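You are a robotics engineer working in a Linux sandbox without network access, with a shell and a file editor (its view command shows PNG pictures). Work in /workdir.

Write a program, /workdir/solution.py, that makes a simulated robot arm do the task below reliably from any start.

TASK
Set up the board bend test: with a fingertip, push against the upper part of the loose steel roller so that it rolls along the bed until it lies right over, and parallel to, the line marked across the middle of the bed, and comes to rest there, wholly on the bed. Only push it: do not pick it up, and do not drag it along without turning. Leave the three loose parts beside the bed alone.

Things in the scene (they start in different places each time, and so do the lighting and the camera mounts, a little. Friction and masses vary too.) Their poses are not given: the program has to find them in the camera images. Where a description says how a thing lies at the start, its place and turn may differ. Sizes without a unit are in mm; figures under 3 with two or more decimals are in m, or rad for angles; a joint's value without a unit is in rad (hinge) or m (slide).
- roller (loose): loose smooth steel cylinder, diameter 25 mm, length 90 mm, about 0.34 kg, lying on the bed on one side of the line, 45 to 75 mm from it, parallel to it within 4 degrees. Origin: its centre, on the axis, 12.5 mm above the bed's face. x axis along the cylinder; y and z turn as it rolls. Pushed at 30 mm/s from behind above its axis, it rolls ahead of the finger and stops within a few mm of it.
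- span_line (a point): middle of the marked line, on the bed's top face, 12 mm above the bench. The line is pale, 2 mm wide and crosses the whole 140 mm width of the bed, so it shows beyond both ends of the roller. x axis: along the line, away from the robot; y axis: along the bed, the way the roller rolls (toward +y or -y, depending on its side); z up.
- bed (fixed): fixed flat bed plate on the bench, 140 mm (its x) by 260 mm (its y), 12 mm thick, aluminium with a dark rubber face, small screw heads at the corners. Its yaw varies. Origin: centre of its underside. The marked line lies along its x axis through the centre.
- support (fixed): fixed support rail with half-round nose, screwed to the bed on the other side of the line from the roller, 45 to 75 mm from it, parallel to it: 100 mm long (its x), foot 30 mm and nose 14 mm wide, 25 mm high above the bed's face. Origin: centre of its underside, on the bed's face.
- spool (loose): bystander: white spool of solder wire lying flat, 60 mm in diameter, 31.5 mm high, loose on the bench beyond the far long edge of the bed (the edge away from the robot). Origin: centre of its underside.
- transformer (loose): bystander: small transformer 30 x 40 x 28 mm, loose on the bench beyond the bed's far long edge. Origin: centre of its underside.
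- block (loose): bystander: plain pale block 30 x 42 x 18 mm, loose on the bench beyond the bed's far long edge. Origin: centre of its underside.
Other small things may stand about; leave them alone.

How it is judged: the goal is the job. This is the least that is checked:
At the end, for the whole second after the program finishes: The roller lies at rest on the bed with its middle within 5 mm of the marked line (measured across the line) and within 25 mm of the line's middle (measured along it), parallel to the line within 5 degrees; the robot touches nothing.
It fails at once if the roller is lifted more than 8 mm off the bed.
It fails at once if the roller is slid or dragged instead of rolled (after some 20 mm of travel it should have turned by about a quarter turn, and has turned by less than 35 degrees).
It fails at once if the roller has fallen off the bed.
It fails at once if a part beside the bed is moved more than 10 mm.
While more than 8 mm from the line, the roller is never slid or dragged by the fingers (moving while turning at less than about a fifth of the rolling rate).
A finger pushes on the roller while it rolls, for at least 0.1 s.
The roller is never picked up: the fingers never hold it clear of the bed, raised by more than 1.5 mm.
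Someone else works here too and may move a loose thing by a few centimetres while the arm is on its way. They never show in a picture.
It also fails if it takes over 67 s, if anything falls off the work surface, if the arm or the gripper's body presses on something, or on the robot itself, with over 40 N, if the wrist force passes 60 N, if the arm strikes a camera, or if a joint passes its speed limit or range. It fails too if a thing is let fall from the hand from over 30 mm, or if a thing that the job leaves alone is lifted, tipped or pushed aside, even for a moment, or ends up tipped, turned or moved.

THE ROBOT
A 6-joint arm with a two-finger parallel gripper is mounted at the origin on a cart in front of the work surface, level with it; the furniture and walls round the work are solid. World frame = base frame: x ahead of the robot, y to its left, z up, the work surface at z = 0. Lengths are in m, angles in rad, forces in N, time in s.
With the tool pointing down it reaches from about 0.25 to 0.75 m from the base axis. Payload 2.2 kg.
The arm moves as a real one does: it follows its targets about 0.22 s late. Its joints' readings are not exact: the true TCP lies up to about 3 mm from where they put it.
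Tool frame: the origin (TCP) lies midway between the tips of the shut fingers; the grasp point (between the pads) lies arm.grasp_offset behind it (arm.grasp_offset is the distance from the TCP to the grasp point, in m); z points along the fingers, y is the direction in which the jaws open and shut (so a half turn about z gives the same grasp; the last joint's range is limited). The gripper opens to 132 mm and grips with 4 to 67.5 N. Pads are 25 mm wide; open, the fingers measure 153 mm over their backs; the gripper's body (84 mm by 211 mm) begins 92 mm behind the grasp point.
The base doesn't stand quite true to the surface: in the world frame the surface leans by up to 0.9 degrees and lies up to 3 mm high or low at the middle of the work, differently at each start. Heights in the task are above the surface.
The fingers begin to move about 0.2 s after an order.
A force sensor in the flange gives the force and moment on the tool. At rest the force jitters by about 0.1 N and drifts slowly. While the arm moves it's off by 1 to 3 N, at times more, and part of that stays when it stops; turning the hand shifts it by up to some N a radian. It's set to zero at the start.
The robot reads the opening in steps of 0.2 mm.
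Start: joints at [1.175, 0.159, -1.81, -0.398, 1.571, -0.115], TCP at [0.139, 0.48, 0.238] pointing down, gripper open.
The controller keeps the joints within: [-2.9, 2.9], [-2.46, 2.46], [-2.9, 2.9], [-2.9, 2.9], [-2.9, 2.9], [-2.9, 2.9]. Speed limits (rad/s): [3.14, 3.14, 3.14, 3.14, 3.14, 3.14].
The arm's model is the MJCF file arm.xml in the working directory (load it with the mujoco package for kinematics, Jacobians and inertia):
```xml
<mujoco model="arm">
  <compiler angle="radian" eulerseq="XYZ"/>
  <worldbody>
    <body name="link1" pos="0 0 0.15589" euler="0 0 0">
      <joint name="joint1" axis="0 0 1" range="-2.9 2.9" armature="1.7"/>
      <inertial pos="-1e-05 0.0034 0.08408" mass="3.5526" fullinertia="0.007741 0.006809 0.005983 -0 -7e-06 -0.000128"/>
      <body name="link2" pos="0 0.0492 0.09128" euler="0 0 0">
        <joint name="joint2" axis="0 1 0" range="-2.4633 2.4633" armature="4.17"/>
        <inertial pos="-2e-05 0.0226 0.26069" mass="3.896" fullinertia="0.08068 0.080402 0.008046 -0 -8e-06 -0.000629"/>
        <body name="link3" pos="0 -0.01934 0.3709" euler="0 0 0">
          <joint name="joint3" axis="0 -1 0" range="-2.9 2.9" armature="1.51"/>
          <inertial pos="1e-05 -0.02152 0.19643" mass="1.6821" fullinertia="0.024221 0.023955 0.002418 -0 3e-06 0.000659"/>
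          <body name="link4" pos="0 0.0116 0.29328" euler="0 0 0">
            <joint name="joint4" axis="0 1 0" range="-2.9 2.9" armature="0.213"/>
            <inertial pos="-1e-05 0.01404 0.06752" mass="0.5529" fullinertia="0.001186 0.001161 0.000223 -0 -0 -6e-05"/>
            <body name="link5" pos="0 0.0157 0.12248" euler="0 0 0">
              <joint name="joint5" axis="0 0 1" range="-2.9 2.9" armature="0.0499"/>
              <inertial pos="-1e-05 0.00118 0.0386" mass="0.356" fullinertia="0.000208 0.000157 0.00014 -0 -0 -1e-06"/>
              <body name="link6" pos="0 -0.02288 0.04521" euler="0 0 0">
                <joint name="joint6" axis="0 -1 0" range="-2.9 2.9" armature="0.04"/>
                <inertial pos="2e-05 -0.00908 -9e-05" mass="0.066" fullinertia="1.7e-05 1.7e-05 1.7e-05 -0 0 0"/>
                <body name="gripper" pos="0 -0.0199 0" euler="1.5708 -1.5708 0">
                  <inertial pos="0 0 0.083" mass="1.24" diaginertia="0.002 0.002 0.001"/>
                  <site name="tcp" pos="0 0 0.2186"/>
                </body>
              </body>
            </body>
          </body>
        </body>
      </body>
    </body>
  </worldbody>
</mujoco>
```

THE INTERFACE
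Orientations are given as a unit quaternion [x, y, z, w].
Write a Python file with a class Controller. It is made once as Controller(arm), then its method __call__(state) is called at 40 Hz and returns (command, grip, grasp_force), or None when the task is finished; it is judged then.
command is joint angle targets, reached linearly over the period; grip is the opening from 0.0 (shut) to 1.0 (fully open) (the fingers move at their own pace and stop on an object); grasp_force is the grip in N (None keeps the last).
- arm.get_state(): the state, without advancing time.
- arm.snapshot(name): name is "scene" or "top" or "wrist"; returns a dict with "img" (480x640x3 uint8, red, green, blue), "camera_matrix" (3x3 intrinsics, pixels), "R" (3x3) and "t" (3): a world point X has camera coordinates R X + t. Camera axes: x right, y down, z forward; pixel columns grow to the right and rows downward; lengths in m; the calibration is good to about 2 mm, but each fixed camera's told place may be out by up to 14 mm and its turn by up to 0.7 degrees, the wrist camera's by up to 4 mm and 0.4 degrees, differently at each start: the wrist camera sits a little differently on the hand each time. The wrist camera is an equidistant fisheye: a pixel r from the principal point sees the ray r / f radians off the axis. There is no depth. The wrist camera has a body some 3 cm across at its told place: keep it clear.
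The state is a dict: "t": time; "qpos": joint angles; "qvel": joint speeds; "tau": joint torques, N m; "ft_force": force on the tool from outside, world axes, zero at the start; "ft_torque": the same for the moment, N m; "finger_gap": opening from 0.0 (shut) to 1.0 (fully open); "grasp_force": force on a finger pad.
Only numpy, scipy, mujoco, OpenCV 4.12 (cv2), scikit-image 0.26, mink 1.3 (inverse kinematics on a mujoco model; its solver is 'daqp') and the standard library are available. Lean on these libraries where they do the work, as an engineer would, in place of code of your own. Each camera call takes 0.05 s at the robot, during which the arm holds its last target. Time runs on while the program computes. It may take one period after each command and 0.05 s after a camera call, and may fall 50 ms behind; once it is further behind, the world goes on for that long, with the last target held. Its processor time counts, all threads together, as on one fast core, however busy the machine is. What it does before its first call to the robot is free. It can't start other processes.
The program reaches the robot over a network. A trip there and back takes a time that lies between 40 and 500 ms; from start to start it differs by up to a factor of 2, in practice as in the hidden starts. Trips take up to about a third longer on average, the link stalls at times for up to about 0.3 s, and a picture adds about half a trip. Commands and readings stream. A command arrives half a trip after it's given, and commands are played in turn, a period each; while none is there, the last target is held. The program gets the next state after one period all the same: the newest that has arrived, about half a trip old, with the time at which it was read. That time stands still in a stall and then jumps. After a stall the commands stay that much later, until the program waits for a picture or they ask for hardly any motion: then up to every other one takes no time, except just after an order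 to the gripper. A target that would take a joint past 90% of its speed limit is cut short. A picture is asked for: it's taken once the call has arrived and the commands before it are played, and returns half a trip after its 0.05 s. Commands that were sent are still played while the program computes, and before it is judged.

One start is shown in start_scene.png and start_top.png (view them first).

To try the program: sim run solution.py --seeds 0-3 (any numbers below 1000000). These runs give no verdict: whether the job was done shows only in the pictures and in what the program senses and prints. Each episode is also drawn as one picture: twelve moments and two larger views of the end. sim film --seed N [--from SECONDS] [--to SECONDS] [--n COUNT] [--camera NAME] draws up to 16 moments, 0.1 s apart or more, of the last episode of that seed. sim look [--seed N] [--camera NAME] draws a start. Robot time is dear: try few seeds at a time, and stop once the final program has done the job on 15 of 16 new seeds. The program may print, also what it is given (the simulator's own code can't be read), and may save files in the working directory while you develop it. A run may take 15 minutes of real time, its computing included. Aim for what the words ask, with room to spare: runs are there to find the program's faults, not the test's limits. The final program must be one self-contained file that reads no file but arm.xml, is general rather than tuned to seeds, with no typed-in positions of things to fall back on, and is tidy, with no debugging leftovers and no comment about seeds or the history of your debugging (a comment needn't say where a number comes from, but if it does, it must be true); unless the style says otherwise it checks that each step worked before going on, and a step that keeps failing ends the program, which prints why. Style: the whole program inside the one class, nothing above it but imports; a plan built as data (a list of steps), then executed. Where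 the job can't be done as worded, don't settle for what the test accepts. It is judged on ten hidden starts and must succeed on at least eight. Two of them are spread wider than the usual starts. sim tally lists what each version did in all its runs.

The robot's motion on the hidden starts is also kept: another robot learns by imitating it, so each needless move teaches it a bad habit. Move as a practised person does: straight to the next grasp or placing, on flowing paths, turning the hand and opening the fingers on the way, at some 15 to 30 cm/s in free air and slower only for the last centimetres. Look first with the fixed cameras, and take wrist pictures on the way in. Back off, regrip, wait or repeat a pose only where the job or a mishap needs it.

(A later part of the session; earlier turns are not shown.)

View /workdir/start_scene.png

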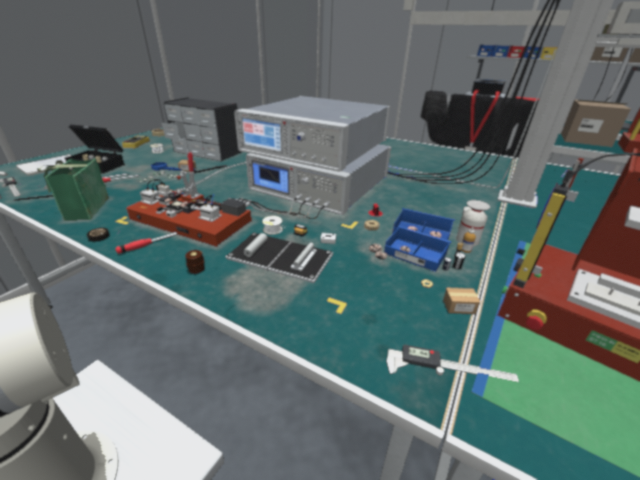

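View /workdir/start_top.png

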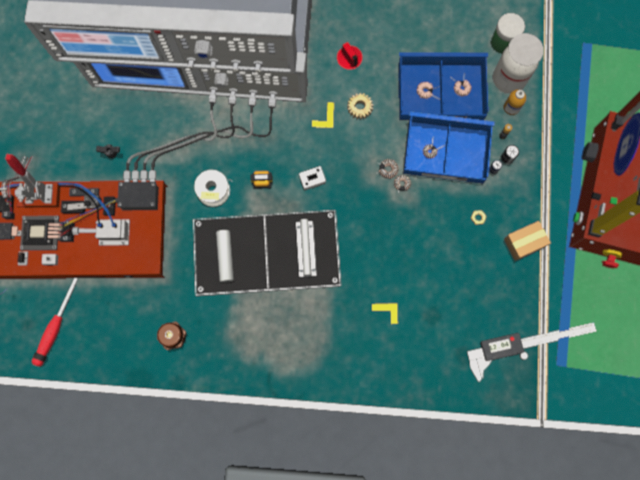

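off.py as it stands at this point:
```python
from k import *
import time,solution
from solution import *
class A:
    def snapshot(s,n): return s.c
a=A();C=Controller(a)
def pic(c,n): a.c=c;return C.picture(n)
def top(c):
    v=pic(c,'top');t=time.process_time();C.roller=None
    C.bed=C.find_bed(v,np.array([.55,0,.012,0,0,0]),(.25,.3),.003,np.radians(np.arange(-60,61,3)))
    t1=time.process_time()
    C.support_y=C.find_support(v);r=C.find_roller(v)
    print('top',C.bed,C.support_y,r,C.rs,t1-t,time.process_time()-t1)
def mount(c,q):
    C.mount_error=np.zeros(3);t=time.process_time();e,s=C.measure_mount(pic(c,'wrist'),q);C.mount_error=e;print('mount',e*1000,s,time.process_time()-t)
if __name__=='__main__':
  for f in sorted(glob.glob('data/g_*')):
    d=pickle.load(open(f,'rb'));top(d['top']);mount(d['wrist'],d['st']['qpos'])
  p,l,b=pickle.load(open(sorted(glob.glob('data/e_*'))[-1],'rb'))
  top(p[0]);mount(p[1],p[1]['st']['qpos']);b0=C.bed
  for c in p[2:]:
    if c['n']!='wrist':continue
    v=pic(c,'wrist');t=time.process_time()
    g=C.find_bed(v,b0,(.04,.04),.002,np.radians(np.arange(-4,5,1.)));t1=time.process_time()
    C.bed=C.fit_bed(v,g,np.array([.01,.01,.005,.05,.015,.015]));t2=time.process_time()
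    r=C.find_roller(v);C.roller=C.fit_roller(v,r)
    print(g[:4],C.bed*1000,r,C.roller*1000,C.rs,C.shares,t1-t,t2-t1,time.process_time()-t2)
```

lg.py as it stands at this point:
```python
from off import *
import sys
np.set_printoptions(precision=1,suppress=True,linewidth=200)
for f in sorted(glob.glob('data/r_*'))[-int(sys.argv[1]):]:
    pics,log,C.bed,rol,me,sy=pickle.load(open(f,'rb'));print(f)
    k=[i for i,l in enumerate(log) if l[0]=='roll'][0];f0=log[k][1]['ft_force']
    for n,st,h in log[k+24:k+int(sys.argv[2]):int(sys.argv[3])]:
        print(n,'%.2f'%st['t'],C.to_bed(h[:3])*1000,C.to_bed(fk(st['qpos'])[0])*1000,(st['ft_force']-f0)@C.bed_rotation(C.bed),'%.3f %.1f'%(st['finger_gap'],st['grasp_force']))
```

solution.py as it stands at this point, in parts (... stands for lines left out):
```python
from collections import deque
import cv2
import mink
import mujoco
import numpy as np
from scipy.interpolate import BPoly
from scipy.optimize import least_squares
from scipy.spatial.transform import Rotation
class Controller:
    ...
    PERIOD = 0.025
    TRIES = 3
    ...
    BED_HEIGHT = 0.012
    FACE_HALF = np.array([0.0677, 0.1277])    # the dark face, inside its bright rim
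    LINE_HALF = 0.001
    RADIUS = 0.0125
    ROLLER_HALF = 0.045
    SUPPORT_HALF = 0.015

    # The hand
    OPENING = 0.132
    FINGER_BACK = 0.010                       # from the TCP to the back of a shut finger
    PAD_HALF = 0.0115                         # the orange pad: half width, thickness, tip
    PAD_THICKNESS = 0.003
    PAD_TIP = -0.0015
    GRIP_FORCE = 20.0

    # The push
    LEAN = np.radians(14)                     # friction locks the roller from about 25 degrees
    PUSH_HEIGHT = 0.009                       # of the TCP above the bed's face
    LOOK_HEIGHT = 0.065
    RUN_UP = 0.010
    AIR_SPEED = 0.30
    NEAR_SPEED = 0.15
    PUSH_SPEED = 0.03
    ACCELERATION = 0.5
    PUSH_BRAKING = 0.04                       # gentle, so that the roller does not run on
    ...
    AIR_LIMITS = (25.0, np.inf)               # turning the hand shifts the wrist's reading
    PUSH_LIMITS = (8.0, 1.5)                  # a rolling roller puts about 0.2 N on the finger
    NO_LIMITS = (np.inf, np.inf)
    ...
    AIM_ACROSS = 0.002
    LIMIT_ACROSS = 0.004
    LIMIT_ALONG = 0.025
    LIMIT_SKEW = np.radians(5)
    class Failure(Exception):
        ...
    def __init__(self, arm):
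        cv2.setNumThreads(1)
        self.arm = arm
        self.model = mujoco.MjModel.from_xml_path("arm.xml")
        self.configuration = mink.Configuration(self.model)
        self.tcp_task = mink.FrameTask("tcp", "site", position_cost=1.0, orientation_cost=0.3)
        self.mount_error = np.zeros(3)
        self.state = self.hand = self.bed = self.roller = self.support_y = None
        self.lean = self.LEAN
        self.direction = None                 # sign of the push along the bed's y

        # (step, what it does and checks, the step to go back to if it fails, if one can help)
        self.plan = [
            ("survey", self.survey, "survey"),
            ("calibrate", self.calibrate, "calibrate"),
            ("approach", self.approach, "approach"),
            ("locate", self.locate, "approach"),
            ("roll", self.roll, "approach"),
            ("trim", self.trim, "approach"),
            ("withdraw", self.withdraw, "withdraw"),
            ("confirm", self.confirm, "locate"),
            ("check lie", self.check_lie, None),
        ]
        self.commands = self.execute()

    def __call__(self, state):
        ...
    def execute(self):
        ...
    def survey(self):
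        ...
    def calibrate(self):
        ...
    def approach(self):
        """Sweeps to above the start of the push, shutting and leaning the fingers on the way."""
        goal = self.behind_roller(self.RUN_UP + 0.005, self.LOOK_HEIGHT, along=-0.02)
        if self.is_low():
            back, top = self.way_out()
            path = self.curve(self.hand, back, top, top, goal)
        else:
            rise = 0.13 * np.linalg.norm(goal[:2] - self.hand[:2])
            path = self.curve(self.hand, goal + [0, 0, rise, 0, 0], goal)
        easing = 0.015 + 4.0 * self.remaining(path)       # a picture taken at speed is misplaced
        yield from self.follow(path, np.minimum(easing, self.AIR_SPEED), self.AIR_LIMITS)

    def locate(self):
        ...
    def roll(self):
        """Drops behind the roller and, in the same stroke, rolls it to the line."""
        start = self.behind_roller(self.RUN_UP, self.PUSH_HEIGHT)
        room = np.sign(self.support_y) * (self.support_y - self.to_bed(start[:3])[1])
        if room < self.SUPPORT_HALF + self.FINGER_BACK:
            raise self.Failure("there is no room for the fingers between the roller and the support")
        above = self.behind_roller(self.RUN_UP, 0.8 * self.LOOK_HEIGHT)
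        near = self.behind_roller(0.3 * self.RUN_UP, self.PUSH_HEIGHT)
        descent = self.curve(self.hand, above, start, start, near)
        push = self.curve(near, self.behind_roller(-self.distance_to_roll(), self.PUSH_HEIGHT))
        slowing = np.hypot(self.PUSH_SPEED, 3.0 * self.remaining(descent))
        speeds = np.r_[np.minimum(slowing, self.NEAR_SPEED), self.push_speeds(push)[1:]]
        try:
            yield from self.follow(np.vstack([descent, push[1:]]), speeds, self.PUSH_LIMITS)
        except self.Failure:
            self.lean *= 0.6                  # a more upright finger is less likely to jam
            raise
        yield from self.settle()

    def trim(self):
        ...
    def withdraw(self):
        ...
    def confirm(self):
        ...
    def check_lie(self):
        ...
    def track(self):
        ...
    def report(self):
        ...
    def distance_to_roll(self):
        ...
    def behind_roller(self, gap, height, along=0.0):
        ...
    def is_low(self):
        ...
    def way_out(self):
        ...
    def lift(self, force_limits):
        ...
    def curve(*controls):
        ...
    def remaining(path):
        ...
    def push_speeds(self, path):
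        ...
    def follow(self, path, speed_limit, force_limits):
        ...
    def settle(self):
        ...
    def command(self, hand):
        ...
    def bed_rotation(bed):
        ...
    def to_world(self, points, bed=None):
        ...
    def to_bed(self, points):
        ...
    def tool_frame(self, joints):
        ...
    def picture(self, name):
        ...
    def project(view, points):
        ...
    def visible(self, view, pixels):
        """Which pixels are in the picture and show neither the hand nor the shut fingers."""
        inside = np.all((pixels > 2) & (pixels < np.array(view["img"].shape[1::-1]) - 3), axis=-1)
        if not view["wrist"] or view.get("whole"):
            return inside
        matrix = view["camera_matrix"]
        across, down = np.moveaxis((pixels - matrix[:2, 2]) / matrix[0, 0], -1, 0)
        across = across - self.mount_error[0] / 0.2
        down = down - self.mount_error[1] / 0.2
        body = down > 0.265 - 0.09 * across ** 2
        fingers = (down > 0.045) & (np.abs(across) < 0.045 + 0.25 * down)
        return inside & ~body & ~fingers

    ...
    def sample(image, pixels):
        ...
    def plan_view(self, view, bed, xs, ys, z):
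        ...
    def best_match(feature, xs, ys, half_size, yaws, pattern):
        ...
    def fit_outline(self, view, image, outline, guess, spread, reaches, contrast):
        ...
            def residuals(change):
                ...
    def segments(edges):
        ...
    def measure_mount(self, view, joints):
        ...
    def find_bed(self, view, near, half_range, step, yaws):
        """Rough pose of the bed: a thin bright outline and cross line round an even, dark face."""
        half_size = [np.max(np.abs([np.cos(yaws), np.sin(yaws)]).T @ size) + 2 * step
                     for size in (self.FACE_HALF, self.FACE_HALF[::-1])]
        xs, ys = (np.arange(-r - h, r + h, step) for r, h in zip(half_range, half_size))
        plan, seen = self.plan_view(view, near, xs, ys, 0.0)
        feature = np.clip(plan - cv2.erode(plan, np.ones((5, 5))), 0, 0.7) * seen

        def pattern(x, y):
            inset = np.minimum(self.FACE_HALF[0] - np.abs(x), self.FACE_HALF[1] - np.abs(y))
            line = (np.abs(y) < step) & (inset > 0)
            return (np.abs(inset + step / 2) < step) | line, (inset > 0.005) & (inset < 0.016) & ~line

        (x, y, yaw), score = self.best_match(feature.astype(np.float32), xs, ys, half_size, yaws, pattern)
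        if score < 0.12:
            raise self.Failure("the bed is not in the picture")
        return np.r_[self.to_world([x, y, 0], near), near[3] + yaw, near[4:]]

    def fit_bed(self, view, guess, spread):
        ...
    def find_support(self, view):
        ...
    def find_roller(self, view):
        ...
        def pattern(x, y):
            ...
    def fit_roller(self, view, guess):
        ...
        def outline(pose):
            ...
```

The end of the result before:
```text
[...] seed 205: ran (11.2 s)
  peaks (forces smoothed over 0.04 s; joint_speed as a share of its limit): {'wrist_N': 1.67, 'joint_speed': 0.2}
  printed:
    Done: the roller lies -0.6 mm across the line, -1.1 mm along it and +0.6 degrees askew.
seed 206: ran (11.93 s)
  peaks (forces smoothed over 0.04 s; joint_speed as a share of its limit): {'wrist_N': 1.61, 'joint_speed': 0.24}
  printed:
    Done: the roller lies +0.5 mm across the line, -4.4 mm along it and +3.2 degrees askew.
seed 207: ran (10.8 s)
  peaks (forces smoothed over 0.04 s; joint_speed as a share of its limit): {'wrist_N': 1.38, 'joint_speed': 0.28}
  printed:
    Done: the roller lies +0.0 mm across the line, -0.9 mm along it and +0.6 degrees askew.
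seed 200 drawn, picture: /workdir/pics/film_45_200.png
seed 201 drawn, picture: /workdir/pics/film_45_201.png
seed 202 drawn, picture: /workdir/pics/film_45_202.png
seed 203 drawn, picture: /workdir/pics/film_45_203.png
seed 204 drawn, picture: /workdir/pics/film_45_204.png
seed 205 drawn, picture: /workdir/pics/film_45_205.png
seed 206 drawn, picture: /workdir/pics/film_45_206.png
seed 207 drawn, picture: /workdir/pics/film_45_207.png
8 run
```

```bash
cd /workdir; cat solution.py hook.py > dev.py; sim run dev.py --seeds 203; cat > d2.py <<'E'
from off import *
np.set_printoptions(precision=1,suppress=True,linewidth=200)
pics,log,bed,rol,C.mount_error,C.support_y=pickle.load(open(sorted(glob.glob('data/r_*'))[-1],'rb'));print(C.mount_error*1000)
v=pics[2][1];v['value']=v['img'][...,1].astype('f4')
g=C.find_bed(v,bed,(.045,.045),.002,np.radians(np.arange(-4.5,5,1.5)));print(bed*1000,g*1000)
im=v['img'].copy()
for b,col in((bed,(255,0,0)),(g,(0,255,0))):
  for x in np.linspace(-.068,.068,20):
    for y in(-.128,0,.128): cv2.circle(im,C.project(v,C.to_world([x,y,0],b)).astype(int),1,col,-1)
cv2.imwrite('t.png',np.hstack([im,pics[0][1]['img']])[...,::-1])
E
python d2.py
```

View /workdir/t.png

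```text
seed 203: ran (5.51 s, 0.05 s of it while the program computed)
  peaks (forces smoothed over 0.04 s; joint_speed as a share of its limit): {'wrist_N': 0.76, 'joint_speed': 0.2}
  printed:
    survey    t=0.18 bed [ 570.56   66.48   12.   -157.08    0.      0.  ] rol [ 6. 72. -3.] tip [-491.53  340.79  225.62] F0.0 P0.00 [0.47 1.04]
    calibrate t=0.47 bed [ 570.56   66.48   12.   -157.08    0.      0.  ] rol [ 6. 72. -3.] tip [-491.46  341.06  225.94] F0.0 P0.00 [0.99]
    approach  t=3.38 bed [ 570.56   66.48   12.   -157.08    0.      0.  ] rol [ 6. 72. -3.] tip [-15.84 113.26  74.56] F6.4 P0.00 []
    Step 'locate' failed: the bed's outline does not fit the picture.
    approach  t=3.63 bed [ 570.56   66.48   12.   -157.08    0.      0.  ] rol [ 6. 72. -3.] tip [-12.69 112.31  66.6 ] F0.2 P0.00 []
    Step 'locate' failed: the bed's outline does not fit the picture.
    approach  t=3.91 bed [ 570.56   66.48   12.   -157.08    0.      0.  ] rol [ 6. 72. -3.] tip [-12.01 112.17  65.29] F0.3 P0.00 []
    Step 'locate' failed: the bed's outline does not fit the picture.
    Giving up at step 'locate' after 3 failure(s).
seed 203 drawn, picture: /workdir/pics/film_46_203.png
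1 run
[ 1.  -0.   3.5]
[ 570.6   66.5   12.  -157.1    0.     0. ] [ 584.3  105.2   12.  -209.4    0.     0. ]
```

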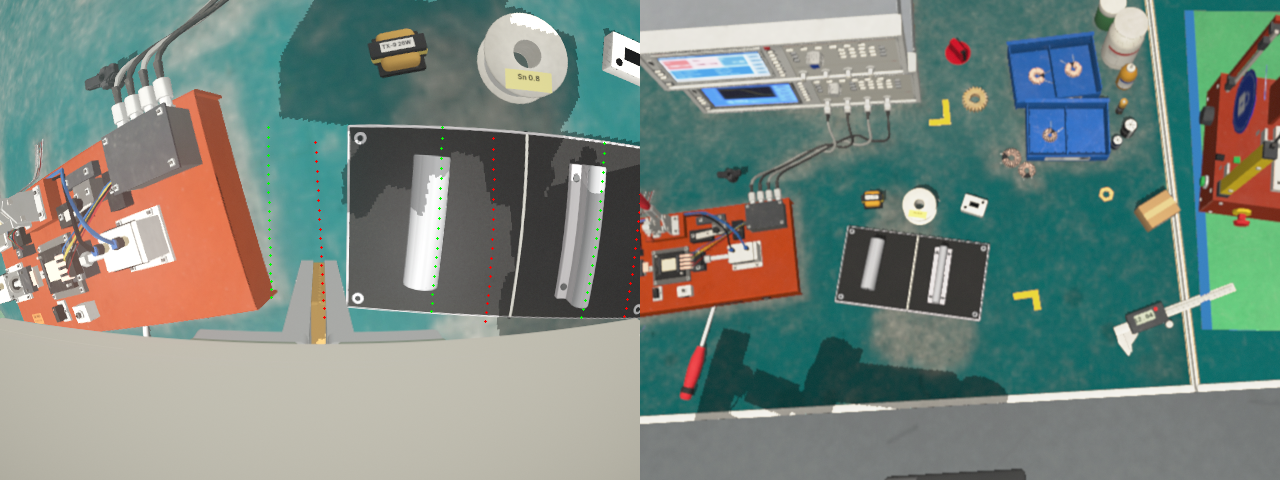

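```bash
cd /workdir; cat > d3.py <<'E'
from off import *
np.set_printoptions(precision=2,suppress=True,linewidth=220)
cases=[]
for f in sorted(glob.glob('data/r_*')):
    pics,log,bed,rol,me,sy=pickle.load(open(f,'rb'));v=pics[2][1];v['value']=v['img'][...,1].astype('f4')
    t=pics[0][1];t['value']=t['img'][...,1].astype('f4')
    if len(log)<200:
        C.mount_error=me;bed=C.fit_bed(v,np.r_[C.to_world([0,-.02,0],bed),bed[3:]],np.array([.01,.01,.005,.05,.015,.015]));print(bed)
    cases.append((v,bed,me,t))
step=.002
def pattern(x, y):
    inset = np.minimum(C.FACE_HALF[0] - np.abs(x), C.FACE_HALF[1] - np.abs(y))
    line = (np.abs(y) < step) & (inset > 0)
    return (np.abs(inset + step / 2) < step) | line, (inset > 0.005) & (inset < 0.016) & ~line
K=np.ones((5,5))
def feats(v,bed,xs,ys):
    p,s=C.plan_view(v,bed,xs,ys,0.);pd,_=C.plan_view(dict(v,value=cv2.dilate(v['value'],np.ones((3,3)))),bed,xs,ys,0.)
    th=lambda p:np.clip(cv2.morphologyEx(p,cv2.MORPH_TOPHAT,K),0,.7)
    return [np.clip(p-cv2.erode(p,K),0,.7)*s, th(p)*s, th(pd)*s, np.clip(pd-cv2.erode(pd,K),0,.7)*s, (th(pd)+.5*np.clip(pd-np.percentile(pd[s],10),.6,1.2))*s+.3*~s]
for cam in (0,3):
  out=[]
  step=.002 if cam==0 else .003
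  for c in cases:
    v,bed,C.mount_error=c[cam],c[1],c[2]
    R=.07 if cam==0 else .3
    xs=np.arange(-R-.09,R+.09,step);ys=np.arange(-R-.15,R+.15,step);row=[]
    x,y=np.ogrid[-int(.09/step):int(.09/step)+1,-int(.15/step):int(.15/step)+1]
    for F in feats(v,bed,xs,ys):
        r=[]
        for yaw in np.radians(np.arange(-6.75,7,1.5) if cam==0 else np.arange(-31.5,32,3)):
            co,si=np.cos(yaw)*step,np.sin(yaw)*step;pl,mi=pattern(x*co+y*si,y*co-x*si)
            r.append(cv2.matchTemplate(F.astype('f4'),(pl/pl.sum()-mi/mi.sum()).astype('f4'),cv2.TM_CCORR))
        r=np.max(r,0);i,j=np.indices(r.shape);d=np.hypot(i*step-R,j*step-R)
        a,b=(.006,.012) if cam==0 else (.03,.04)
        row.append((r[d<a].max(),r[d<a].max()/r[d>b].max()))
    out.append(row)
  out=np.array(out);print('score min',out[...,0].min(0),'ratio min',out[...,1].min(0),'median',np.median(out[...,1],0),'last',out[-1,:,1])
E
python d3.py
```

```text
[ 0.57  0.04  0.01 -0.2  -0.   -0.01]
score min [0.29 0.11 0.18 0.33 0.29] ratio min [1.04 1.03 1.43 1.16 1.45] median [1.62 1.48 1.89 1.57 1.72] last [1.04 1.54 2.03 1.16 1.77]
score min [0.45 0.18 0.26 0.36 0.27] ratio min [1.36 1.04 1.25 1.28 1.24] median [1.56 1.29 1.44 1.55 1.4 ] last [1.59 1.36 1.41 1.55 1.4 ]
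```

```bash
cd /workdir; python - <<'E'
s=open('solution.py').read()
def rep(a,b):
    global s
    assert a in s,a
    s=s.replace(a,b)
rep('''        plan, seen = self.plan_view(view, near, xs, ys, 0.0)
        feature = np.clip(plan - cv2.erode(plan, np.ones((5, 5))), 0, 0.7) * seen
''','''        if view["wrist"]:                     # sharp enough to tell thin lines from other edges
            thickened = dict(view, value=cv2.dilate(view["value"], np.ones((3, 3))))
            plan, seen = self.plan_view(thickened, near, xs, ys, 0.0)
            background = cv2.morphologyEx(plan, cv2.MORPH_OPEN, np.ones((5, 5)))
        else:
            plan, seen = self.plan_view(view, near, xs, ys, 0.0)
            background = cv2.erode(plan, np.ones((5, 5)))
        feature = np.minimum(plan - background, 0.7) * seen
''')
rep("if score < 0.12:","if score < 0.1:")
rep('''along=-0.02)
        if self.is_low():''','''along=-0.02)
        goal[4] *= 0.3                        # nearly upright, the camera sees both ends of the bed
        if self.is_low():''')
rep("shutting and leaning the fingers on the way","turning the hand and shutting the fingers on the way")
rep("Drops behind the roller and, in the same stroke, rolls it to the line.","Leans the fingers in behind the roller and, in the same stroke, rolls it to the line.")
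rep('''        self.state = self.hand = self.bed''','''        self.state = self.hand = self.bed''')
rep("# (step, what it does and checks, the step to go back to if it fails, if one can help)","# (name, action with its check, the step to go back to on failure or None if none can help)")
rep('''        across = across - self.mount_error[0] / 0.2
        down = down - self.mount_error[1] / 0.2
''','''        across = across - self.mount_error[0] / self.CAMERA_TO_TIP
        down = down - self.mount_error[1] / self.CAMERA_TO_TIP
''')
rep("    GRIP_FORCE = 20.0\n","    CAMERA_TO_TIP = 0.2\n    GRIP_FORCE = 20.0\n")
open('solution.py','w').write(s)
E
cat solution.py hook.py > dev.py; sim run dev.py --seeds 203,15,106 | grep -v -e calibr -e 'check lie'; sed -i 's/k+24:/k:/' lg.py; python lg.py 3 80 4
```

```text
seed 203: ran (10.74 s, 0.05 s of it while the program computed)
  peaks (forces smoothed over 0.04 s; joint_speed as a share of its limit): {'wrist_N': 1.48, 'joint_speed': 0.19}
  printed:
    survey    t=0.23 bed [ 570.56   66.48   12.   -157.08    0.      0.  ] rol [ 6. 72. -3.] tip [-491.52  340.78  225.62] F0.0 P0.00 [0.47 1.04]
    approach  t=3.38 bed [ 570.56   66.48   12.   -157.08    0.      0.  ] rol [ 6. 72. -3.] tip [-15.76 113.19  74.34] F6.1 P0.00 []
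    locate    t=3.62 bed [ 571.81   44.09   13.27 -203.11   -7.64   -8.73] rol [ 3.41 71.59 -2.64] tip [-23.16 132.7   66.84] F0.0 P0.00 [0.28 1.   0.81 1.  ]
    roll      t=7.77 bed [ 571.81   44.09   13.27 -203.11   -7.64   -8.73] rol [ 3.41 71.59 -2.64] tip [ 1.28 25.    9.01] F2.8 P1.09 []
    trim      t=8.01 bed [ 573.01   44.68   13.26 -203.64   -7.21   -8.04] rol [ 0.01 -0.81 -2.66] tip [ 0.17 23.43  9.04] F0.0 P0.00 [1.   0.54 0.95]
    withdraw  t=9.13 bed [ 573.01   44.68   13.26 -203.64   -7.21   -8.04] rol [ 0.01 -0.81 -2.66] tip [ 0.41 30.49 63.63] F2.3 P0.36 []
    confirm   t=9.38 bed [ 572.71   44.56   12.88 -202.85   -7.05   -8.12] rol [-0.01 -1.13 -2.8 ] tip [ 0.62 31.06 64.97] F0.0 P0.00 [0.94 0.67 0.96]
    Done: the roller lies -1.1 mm across the line, -0.0 mm along it and -2.8 degrees askew.
seed 15: ran (10.91 s, 0.06 s of it while the program computed)
  peaks (forces smoothed over 0.04 s; joint_speed as a share of its limit): {'wrist_N': 1.24, 'joint_speed': 0.2}
  printed:
    survey    t=0.22 bed [ 582.56  -59.52   12.   -314.16    0.      0.  ] rol [ 2. 76.  3.] tip [-589.15  375.82  225.61] F0.0 P0.00 [0.54 1.04]
    approach  t=3.62 bed [ 582.56  -59.52   12.   -314.16    0.      0.  ] rol [ 2. 76.  3.] tip [-23.48 114.81  74.04] F6.2 P0.00 []
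    locate    t=3.83 bed [ 580.04  -66.84    8.58 -332.46    6.59   10.57] rol [-0.61 74.24  2.34] tip [-23.54 122.28  69.16] F0.0 P0.00 [0.21 1.   0.89 1.  ]
    roll      t=8.01 bed [ 580.04  -66.84    8.58 -332.46    6.59   10.57] rol [-0.61 74.24  2.34] tip [ 1.41 25.02  9.  ] F2.1 P0.59 []
    trim      t=8.22 bed [ 581.69  -66.76    8.86 -331.86    7.1    11.79] rol [ 1.87 -0.17  2.07] tip [-0.08 23.63  8.7 ] F0.0 P0.00 [1.   0.7  0.91]
    withdraw  t=9.34 bed [ 581.69  -66.76    8.86 -331.86    7.1    11.79] rol [ 1.87 -0.17  2.07] tip [-0.8  31.74 63.59] F2.9 P0.23 []
    confirm   t=9.56 bed [ 580.91  -66.55    8.76 -331.02    7.22   11.86] rol [ 1.21 -0.81  2.22] tip [ 0.1  32.09 64.58] F0.0 P0.00 [0.99 0.92 0.83]
    Done: the roller lies -0.8 mm across the line, +1.2 mm along it and +2.2 degrees askew.
seed 106: ran (10.06 s, 0.16 s of it while the program computed)
  peaks (forces smoothed over 0.04 s; joint_speed as a share of its limit): {'wrist_N': 1.33, 'joint_speed': 0.22}
  printed:
    survey    t=0.22 bed [495.56 -14.52  12.   -52.36   0.     0.  ] rol [-2. 46. -3.] tip [-382.56  475.1   225.59] F0.0 P0.00 [0.5  1.04]
    approach  t=3.29 bed [495.56 -14.52  12.   -52.36   0.     0.  ] rol [-2. 46. -3.] tip [-29.81  93.64  84.6 ] F7.2 P0.00 []
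    locate    t=3.81 bed [496.7   -8.03  10.18 -41.03  -8.05   9.52] rol [-3.1  46.78 -3.12] tip [-19.3   80.67  67.19] F0.0 P0.00 [0.26 1.   0.7  0.99]
    roll      t=7.03 bed [496.7   -8.03  10.18 -41.03  -8.05   9.52] rol [-3.1  46.78 -3.12] tip [-4.29 25.09  8.99] F2.5 P0.91 []
    trim      t=7.29 bed [497.52  -7.5   10.46 -40.2   -7.77  10.44] rol [-5.55 -0.46 -2.94] tip [-5.14 23.64  8.7 ] F0.0 P0.00 [1.   0.54 0.96]
    withdraw  t=8.49 bed [497.52  -7.5   10.46 -40.2   -7.77  10.44] rol [-5.55 -0.46 -2.94] tip [-5.52 31.66 63.77] F2.2 P0.25 []
    confirm   t=8.71 bed [497.12  -7.49  10.08 -39.68  -7.39  10.42] rol [-5.51 -0.91 -3.18] tip [-4.66 31.97 64.93] F0.0 P0.00 [0.92 0.69 0.96]
    Done: the roller lies -0.9 mm across the line, -5.5 mm along it and -3.2 degrees askew.
seed 15 drawn, picture: /workdir/pics/film_49_15.png
seed 106 drawn, picture: /workdir/pics/film_49_106.png
seed 203 drawn, picture: /workdir/pics/film_49_203.png
3 run
data/r_17992164079640.pkl
roll 3.29 [-19.4  79.9  66.1] [-29.3  87.8  85.8] [0. 0. 0.] 0.003 0.0
roll 3.91 [-17.6  79.9  64.5] [-19.4  80.1  66.9] [-0.3 -0.4 -0.6] 0.003 0.0
roll 4.01 [-13.6  80.   59.3] [-19.3  80.1  66.7] [-0.7 -0.4 -0.7] 0.003 0.0
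roll 4.11 [-8.6 80.1 49. ] [-18.8  80.3  66.2] [-0.6  0.3 -0. ] 0.003 0.0
roll 4.21 [-5.3 80.1 38.2] [-17.4  80.6  64.2] [-1.1 -1.3 -0.4] 0.003 0.0
roll 4.31 [-3.6 80.  29.6] [-14.4  80.7  59.3] [-1.9 -0.8  0.7] 0.003 0.0
roll 4.41 [-2.6 79.8 22.8] [-10.4  80.3  51.5] [0.2 0.7 0.5] 0.003 0.0
roll 4.51 [-2.1 79.4 17.6] [-7.4 79.9 42.1] [ 0.   0.2 -1.8] 0.003 0.0
roll 4.61 [-1.8 78.7 13.4] [-5.1 79.6 33.5] [-0.3 -0.4 -0.7] 0.003 0.0
roll 4.71 [-1.7 77.3 10.2] [-3.4 79.4 26.4] [-0.7 -1.4 -1.1] 0.003 0.0
roll 4.81 [-1.9 74.5  9.1] [-2.2 79.2 20.7] [-0.9 -1.1 -0.7] 0.003 0.0
roll 4.91 [-2.  71.5  9. ] [-1.2 78.6 16.3] [-0.3  0.1 -0. ] 0.003 0.0
roll 5.01 [-2.2 68.5  9. ] [-0.5 77.3 13.1] [ 0.2 -0.2  0.2] 0.003 0.0
roll 5.11 [-2.4 65.5  9. ] [ 0.  75.1 11.5] [-0.  -0.2 -0.7] 0.003 0.0
roll 5.21 [-2.5 62.5  9. ] [ 0.1 72.4 10.8] [ 0.  -0.1 -0.5] 0.003 0.0
roll 5.31 [-2.7 59.6  9. ] [-0.8 69.9 10.2] [-0.9  1.6  1.5] 0.003 0.7
roll 5.41 [-2.9 56.6  9.1] [-1.3 67.   9.7] [-0.9  0.4  0.6] 0.003 0.4
roll 5.51 [-3.  53.6  9.1] [-1.5 63.9  9.3] [-1.   0.4  0.1] 0.003 0.3
roll 5.61 [-3.2 50.6  9.1] [-1.6 60.9  9.1] [-0.4  0.8 -0.5] 0.003 0.2
roll 5.71 [-3.4 47.6  9.1] [-2.3 58.   8.5] [0.2 0.3 0.1] 0.003 0.2
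data/r_17992164088898.pkl
roll 3.38 [-22.9 131.7  65.2] [-26.9 132.8  74.7] [0. 0. 0.] 0.003 0.0
roll 3.71 [-20.9 129.7  64.2] [-23.6 132.1  66.2] [0.6 0.6 0.5] 0.003 0.0
roll 3.81 [-16.2 125.1  60.9] [-23.3 132.1  65.8] [0.5 0.1 0.6] 0.003 0.0
roll 3.91 [ -9.4 118.4  53.6] [-22.7 132.   65.8] [0.1 0.3 0.8] 0.003 0.0
roll 4.02 [ -3.6 112.6  43.4] [-19.4 131.4  66.1] [0.  0.8 0.4] 0.003 0.0
roll 4.12 [ -0.1 109.1  34.2] [-14.2 128.6  64.8] [-0.4  2.6  2.2] 0.003 0.0
roll 4.21 [  1.9 107.   26.7] [-10.2 123.3  58.8] [-1.2  0.1  1.6] 0.003 0.0
roll 4.31 [  3.  105.6  20.7] [ -5.  117.3  50.5] [0.2 0.4 1. ] 0.003 0.0
roll 4.42 [  3.6 104.4  16. ] [ -0.5 112.2  41.1] [1.1 0.8 1.1] 0.003 0.0
roll 4.51 [  4.  103.2  12.3] [  2.1 109.1  33.7] [1.  0.5 1.9] 0.003 0.0
roll 4.61 [  4.  101.2   9.8] [  3.2 106.8  26.4] [1.1 1.4 1.5] 0.003 0.0
roll 4.72 [ 3.9 98.2  9.3] [  3.7 105.2  19.9] [0.6 0.4 1.5] 0.003 0.0
roll 4.82 [ 3.8 95.2  9.3] [  4.  104.   15.4] [0.5 0.4 0.8] 0.003 0.0
roll 4.92 [ 3.6 92.2  9.3] [  3.9 102.1  12.2] [0.4 0.4 0.9] 0.003 0.0
roll 5.02 [ 3.5 89.2  9.3] [ 3.9 99.7 10.6] [0.6 0.9 0.3] 0.003 0.0
roll 5.12 [ 3.4 86.2  9.3] [ 3.8 96.9  9.7] [0.4 1.5 0.8] 0.003 0.0
roll 5.21 [ 3.2 83.2  9.3] [ 3.6 94.6  9. ] [0.7 1.5 2.5] 0.003 0.4
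roll 5.32 [ 3.1 80.2  9.3] [ 2.8 91.   7.4] [0.  1.3 1.8] 0.003 0.2
roll 5.42 [ 2.9 77.2  9.3] [ 2.2 87.7  6.1] [0.8 2.  2.6] 0.003 0.2
roll 5.51 [ 2.8 74.2  9.3] [ 2.  84.8  6. ] [0.9 1.6 0.6] 0.003 0.2
data/r_17992164115041.pkl
roll 3.62 [-23.  121.5  66.5] [-26.7 122.5  75.6] [0. 0. 0.] 0.003 0.0
roll 3.93 [-21.1 120.2  65. ] [-23.7 121.8  67.6] [ 0.4 -0.4 -0. ] 0.003 0.0
roll 4.03 [-16.9 117.4  60.4] [-23.4 121.8  67.1] [0.1 0.3 0.1] 0.003 0.0
roll 4.13 [-11.4 113.7  50.8] [-22.6 121.8  66.9] [-0.1 -0.3 -0.3] 0.003 0.0
roll 4.23 [ -7.4 110.9  39.8] [-19.8 121.3  66.1] [-0.5  0.8 -0.5] 0.003 0.0
roll 4.33 [ -5.2 109.3  30.8] [-14.4 119.6  63.3] [1.4 0.1 0.8] 0.003 0.0
roll 4.43 [ -3.9 108.3  23.7] [ -9.5 116.3  56. ] [ 1.1 -1.5  1.1] 0.003 0.0
roll 4.53 [ -3.2 107.4  18.2] [ -6.  112.9  46.3] [ 0.9 -0.7 -0.9] 0.003 0.0
roll 4.63 [ -2.8 106.6  13.9] [ -3.7 110.5  37.1] [ 1.4 -0.2 -0.3] 0.003 0.0
roll 4.73 [ -2.5 105.3  10.5] [ -3.2 108.9  28.5] [ 1.9  0.5 -0.7] 0.003 0.0
roll 4.83 [ -2.4 102.7   8.8] [ -2.9 107.8  21.8] [ 1.  -0.3 -0.8] 0.003 0.0
roll 4.93 [-2.3 99.7  8.7] [ -2.6 107.   16.7] [ 1.7 -0.1 -0.6] 0.003 0.0
roll 5.03 [-2.1 96.7  8.7] [ -2.5 105.6  12.8] [ 1.1 -0.2  0.4] 0.003 0.0
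roll 5.13 [-2.  93.7  8.7] [ -2.5 103.5  10.5] [ 0.2 -0.4 -0.2] 0.003 0.0
roll 5.23 [-1.9 90.7  8.7] [ -2.3 100.8   9.6] [ 0.2 -0.3 -0.2] 0.003 0.0
roll 5.33 [-1.8 87.7  8.7] [-2.1 98.2  9.1] [0.6 1.3 0.6] 0.003 0.6
roll 5.43 [-1.7 84.7  8.7] [-2.2 95.2  8.3] [0.3 0.2 0.5] 0.003 0.3
roll 5.53 [-1.6 81.7  8.7] [-2.5 92.   7.3] [ 0.2  0.3 -0. ] 0.003 0.2
roll 5.63 [-1.4 78.7  8.7] [-2.7 88.8  6.5] [ 0.4  0.9 -0.7] 0.003 0.2
roll 5.73 [-1.3 75.8  8.7] [-2.8 85.7  5.7] [-0.   0.3 -0.4] 0.003 0.2
```

```bash
cd /workdir; sim run solution.py --seeds 300-307 | grep -v printed; sim run solution.py --seeds 308-315 | grep -v printed
```

```text
seed 300: ran (10.44 s)
  peaks (forces smoothed over 0.04 s; joint_speed as a share of its limit): {'wrist_N': 1.16, 'joint_speed': 0.2}
    Done: the roller lies -0.1 mm across the line, -2.2 mm along it and -0.2 degrees askew.
seed 301: ran (10.74 s)
  peaks (forces smoothed over 0.04 s; joint_speed as a share of its limit): {'wrist_N': 1.12, 'joint_speed': 0.23}
    Done: the roller lies +0.4 mm across the line, -0.4 mm along it and +0.2 degrees askew.
seed 302: ran (10.64 s)
  peaks (forces smoothed over 0.04 s; joint_speed as a share of its limit): {'wrist_N': 1.27, 'joint_speed': 0.19}
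    Done: the roller lies -0.6 mm across the line, +7.9 mm along it and +3.0 degrees askew.
seed 303: ran (11.27 s)
  peaks (forces smoothed over 0.04 s; joint_speed as a share of its limit): {'wrist_N': 1.17, 'joint_speed': 0.23}
    Done: the roller lies +0.2 mm across the line, +1.0 mm along it and -2.0 degrees askew.
seed 304: ran (9.97 s)
  peaks (forces smoothed over 0.04 s; joint_speed as a share of its limit): {'wrist_N': 0.86, 'joint_speed': 0.22}
    Done: the roller lies -1.0 mm across the line, -5.7 mm along it and -3.5 degrees askew.
seed 305: ran (10.32 s)
  peaks (forces smoothed over 0.04 s; joint_speed as a share of its limit): {'wrist_N': 0.89, 'joint_speed': 0.23}
    Done: the roller lies +0.7 mm across the line, -0.4 mm along it and -1.3 degrees askew.
seed 306: ran (10.47 s)
  peaks (forces smoothed over 0.04 s; joint_speed as a share of its limit): {'wrist_N': 1.33, 'joint_speed': 0.25}
    Done: the roller lies +0.4 mm across the line, -4.5 mm along it and +3.1 degrees askew.
seed 307: ran (11.02 s)
  peaks (forces smoothed over 0.04 s; joint_speed as a share of its limit): {'wrist_N': 1.46, 'joint_speed': 0.23}
    Done: the roller lies +0.9 mm across the line, -4.9 mm along it and +2.8 degrees askew.
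seed 300 drawn, picture: /workdir/pics/film_57_300.png
seed 301 drawn, picture: /workdir/pics/film_57_301.png
seed 302 drawn, picture: /workdir/pics/film_57_302.png
seed 303 drawn, picture: /workdir/pics/film_57_303.png
seed 304 drawn, picture: /workdir/pics/film_57_304.png
seed 305 drawn, picture: /workdir/pics/film_57_305.png
seed 306 drawn, picture: /workdir/pics/film_57_306.png
seed 307 drawn, picture: /workdir/pics/film_57_307.png
8 run
seed 308: ran (10.48 s)
  peaks (forces smoothed over 0.04 s; joint_speed as a share of its limit): {'wrist_N': 1.18, 'joint_speed': 0.21}
    Done: the roller lies -0.8 mm across the line, +3.2 mm along it and -0.8 degrees askew.
seed 309: ran (9.9 s)
  peaks (forces smoothed over 0.04 s; joint_speed as a share of its limit): {'wrist_N': 1.16, 'joint_speed': 0.22}
    Done: the roller lies -0.4 mm across the line, +8.1 mm along it and +1.4 degrees askew.
seed 310: ran (9.63 s, 0.06 s of it while the program computed)
  peaks (forces smoothed over 0.04 s; joint_speed as a share of its limit): {'wrist_N': 1.02, 'joint_speed': 0.2}
    Done: the roller lies -1.1 mm across the line, -1.4 mm along it and -0.2 degrees askew.
seed 311: ran (10.3 s)
  peaks (forces smoothed over 0.04 s; joint_speed as a share of its limit): {'wrist_N': 1.2, 'joint_speed': 0.2}
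    Done: the roller lies -0.8 mm across the line, -2.8 mm along it and +3.1 degrees askew.
seed 312: ran (11.57 s)
  peaks (forces smoothed over 0.04 s; joint_speed as a share of its limit): {'wrist_N': 1.02, 'joint_speed': 0.27}
    Done: the roller lies -0.2 mm across the line, +1.2 mm along it and -1.0 degrees askew.
seed 313: ran (10.92 s)
  peaks (forces smoothed over 0.04 s; joint_speed as a share of its limit): {'wrist_N': 1.19, 'joint_speed': 0.21}
    Done: the roller lies +0.5 mm across the line, +1.8 mm along it and -1.7 degrees askew.
seed 314: ran (10.82 s)
  peaks (forces smoothed over 0.04 s; joint_speed as a share of its limit): {'wrist_N': 1.24, 'joint_speed': 0.21}
    Done: the roller lies -0.8 mm across the line, +6.1 mm along it and +1.2 degrees askew.
seed 315: ran (10.16 s)
  peaks (forces smoothed over 0.04 s; joint_speed as a share of its limit): {'wrist_N': 1.25, 'joint_speed': 0.2}
    Done: the roller lies -1.0 mm across the line, -0.2 mm along it and +1.7 degrees askew.
seed 308 drawn, picture: /workdir/pics/film_65_308.png
seed 309 drawn, picture: /workdir/pics/film_65_309.png
seed 310 drawn, picture: /workdir/pics/film_65_310.png
seed 311 drawn, picture: /workdir/pics/film_65_311.png
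seed 312 drawn, picture: /workdir/pics/film_65_312.png
seed 313 drawn, picture: /workdir/pics/film_65_313.png
seed 314 drawn, picture: /workdir/pics/film_65_314.png
seed 315 drawn, picture: /workdir/pics/film_65_315.png
8 run
```

```bash
cd /workdir; python -c "
import cv2,glob,numpy as np
f=sorted(glob.glob('pics/film_57_3*')+glob.glob('pics/film_65_3*'))
T=[cv2.imread(x)[730:980,80:520] for x in f]
cv2.imwrite('t.png',np.vstack([np.hstack(T[i:i+4]) for i in range(0,16,4)]))"; sim tally | tail -20; grep -n -i -e seed -e debug solution.py
```

View /workdir/t.png

View /workdir/pics/film_57_304.png

```text
versions 1-2: 7 runs
version 3, dev.py: 3 runs, on seeds 0-2; peak wrist force 16 N, highest fall 0 mm, largest shift of a thing to be left alone 0 mm
version 4, dev.py: 2 runs, on seeds 0,2; peak wrist force 60 N, highest fall 0 mm, largest shift of a thing to be left alone 0 mm
version 5, dev.py: 3 runs, on seeds 0,3,5; peak wrist force 1 N, highest fall 0 mm, largest shift of a thing to be left alone 0 mm
version 6, dev.py: 3 runs, on seeds 0,4-5; peak wrist force 21 N, highest fall 0 mm, largest shift of a thing to be left alone 0 mm
version 7, dev.py: 5 runs, on seeds 0,5-8; peak wrist force 7 N, highest fall 0 mm, largest shift of a thing to be left alone 0 mm
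version 8, dev.py: 8 runs, on seeds 10-17; peak wrist force 4 N, highest fall 0 mm, largest shift of a thing to be left alone 0 mm
version 9, dev.py: 3 runs, on seeds 11,13,15; peak wrist force 1 N, highest fall 0 mm, largest shift of a thing to be left alone 0 mm
version 10, dev.py: 3 runs, on seeds 111,119,139; peak wrist force 2 N, highest fall 0 mm, largest shift of a thing to be left alone 0 mm
version 11, solution.py: 8 runs, on seeds 200-207; peak wrist force 2 N, highest fall 0 mm, largest shift of a thing to be left alone 0 mm
version 12, dev.py: 1 runs, on seeds 203; peak wrist force 1 N, highest fall 0 mm, largest shift of a thing to be left alone 0 mm
version 13, dev.py: 3 runs, on seeds 15,106,203; peak wrist force 2 N, highest fall 0 mm, largest shift of a thing to be left alone 0 mm
version 14, solution.py as it stands: 16 runs, on seeds 300-315; peak wrist force 2 N, highest fall 0 mm, largest shift of a thing to be left alone 0 mm
```

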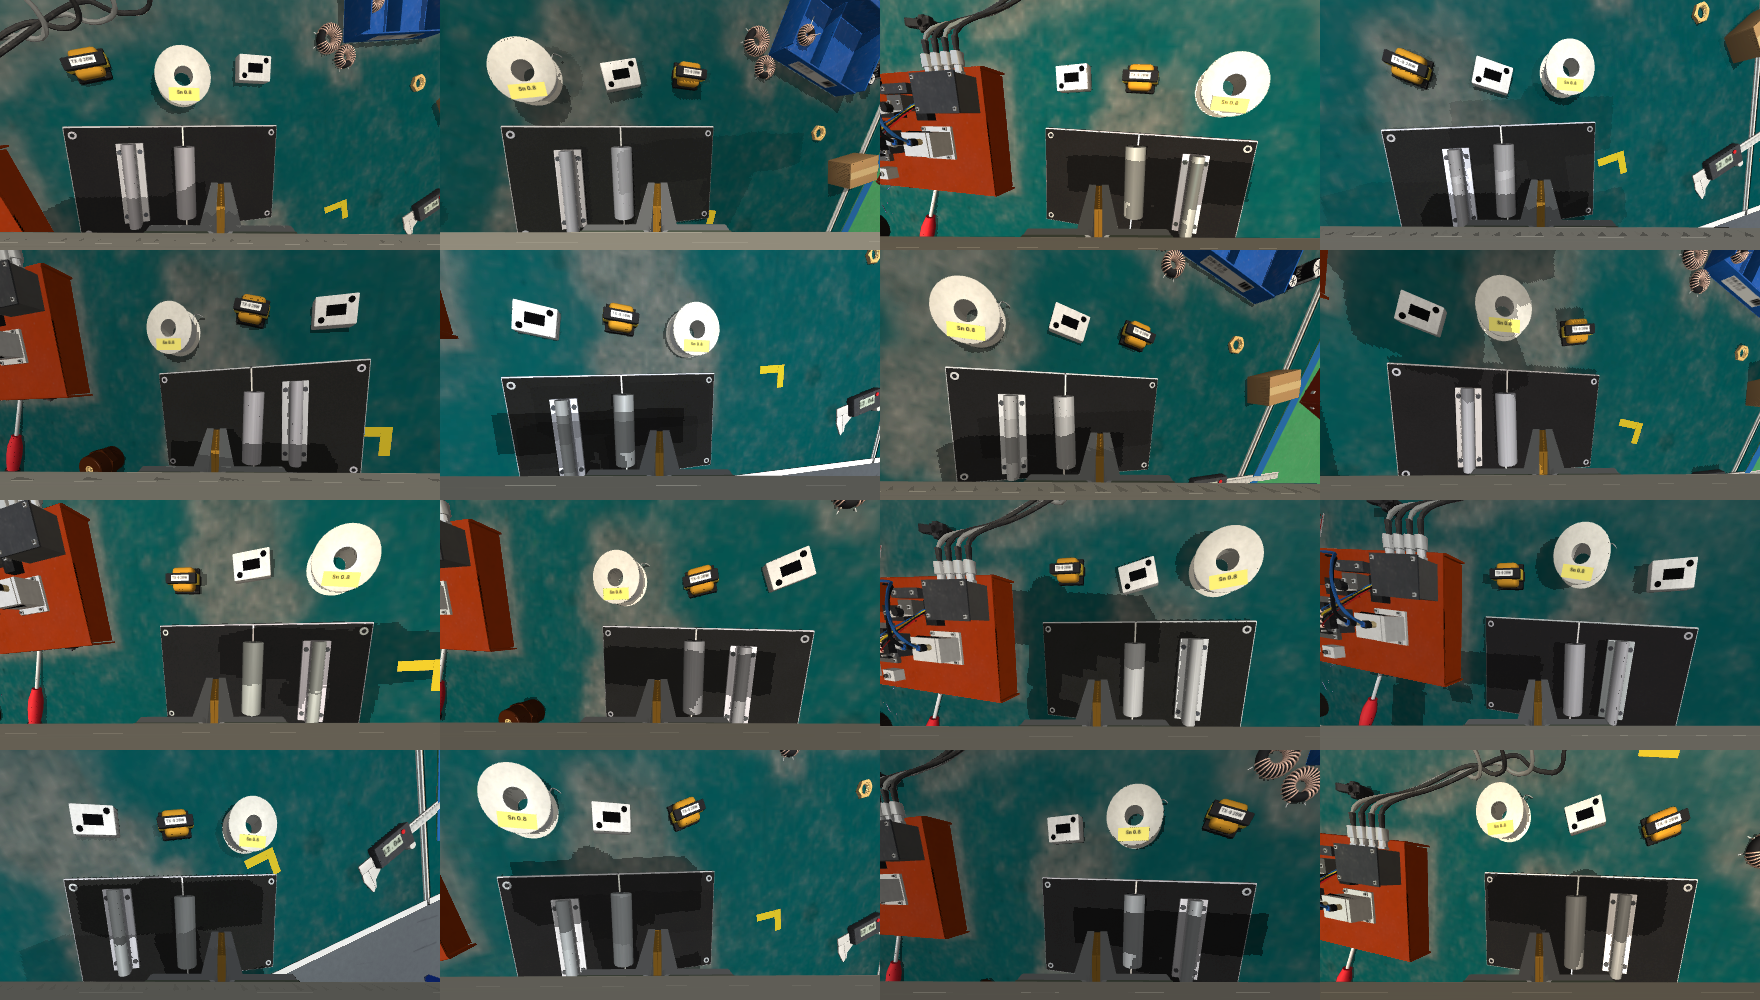

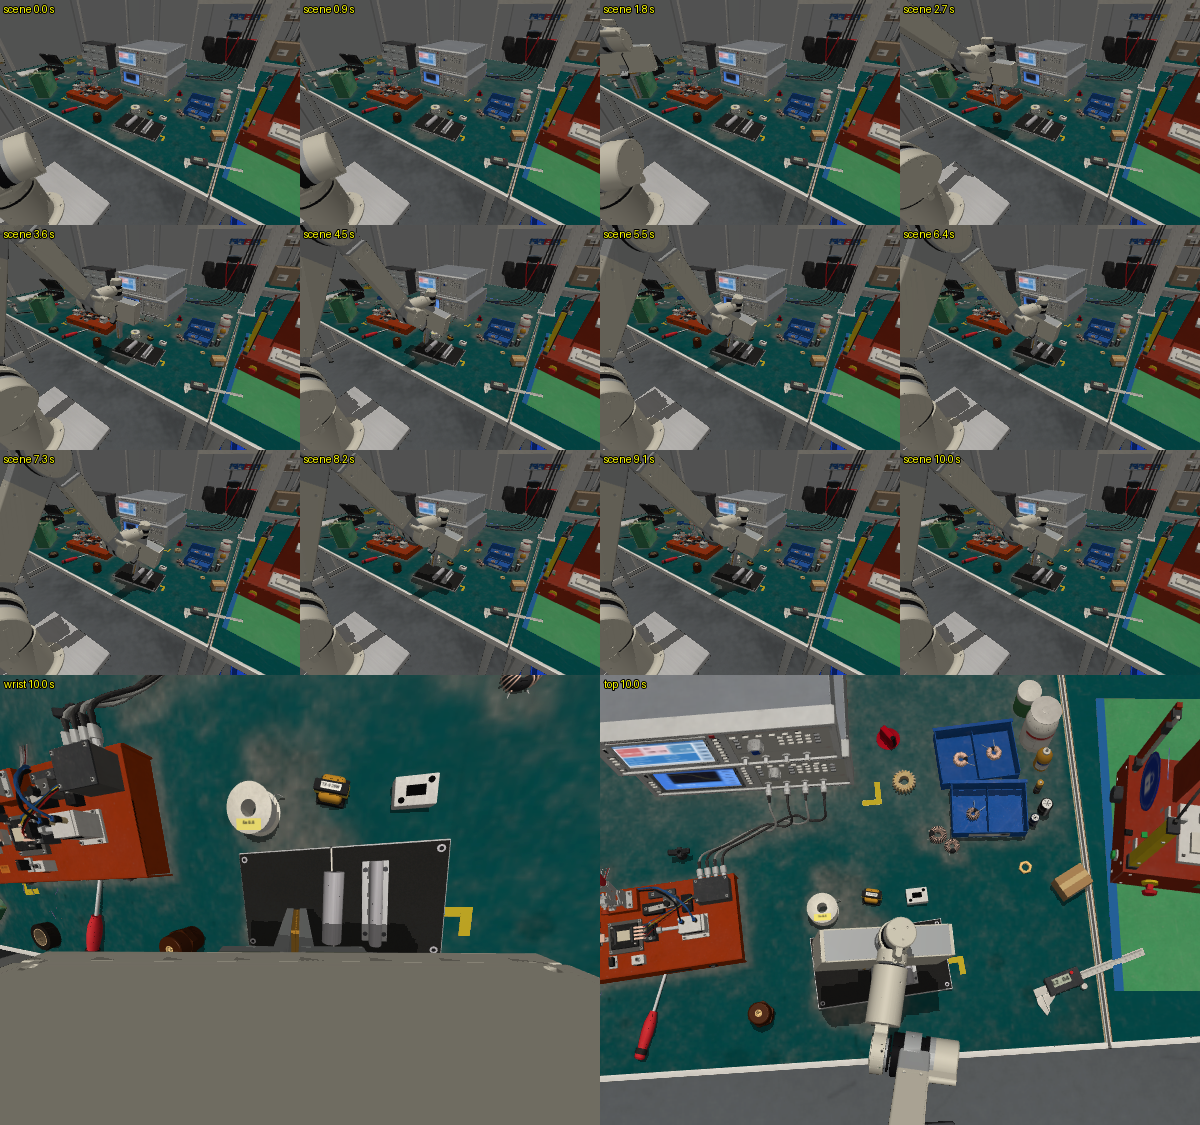

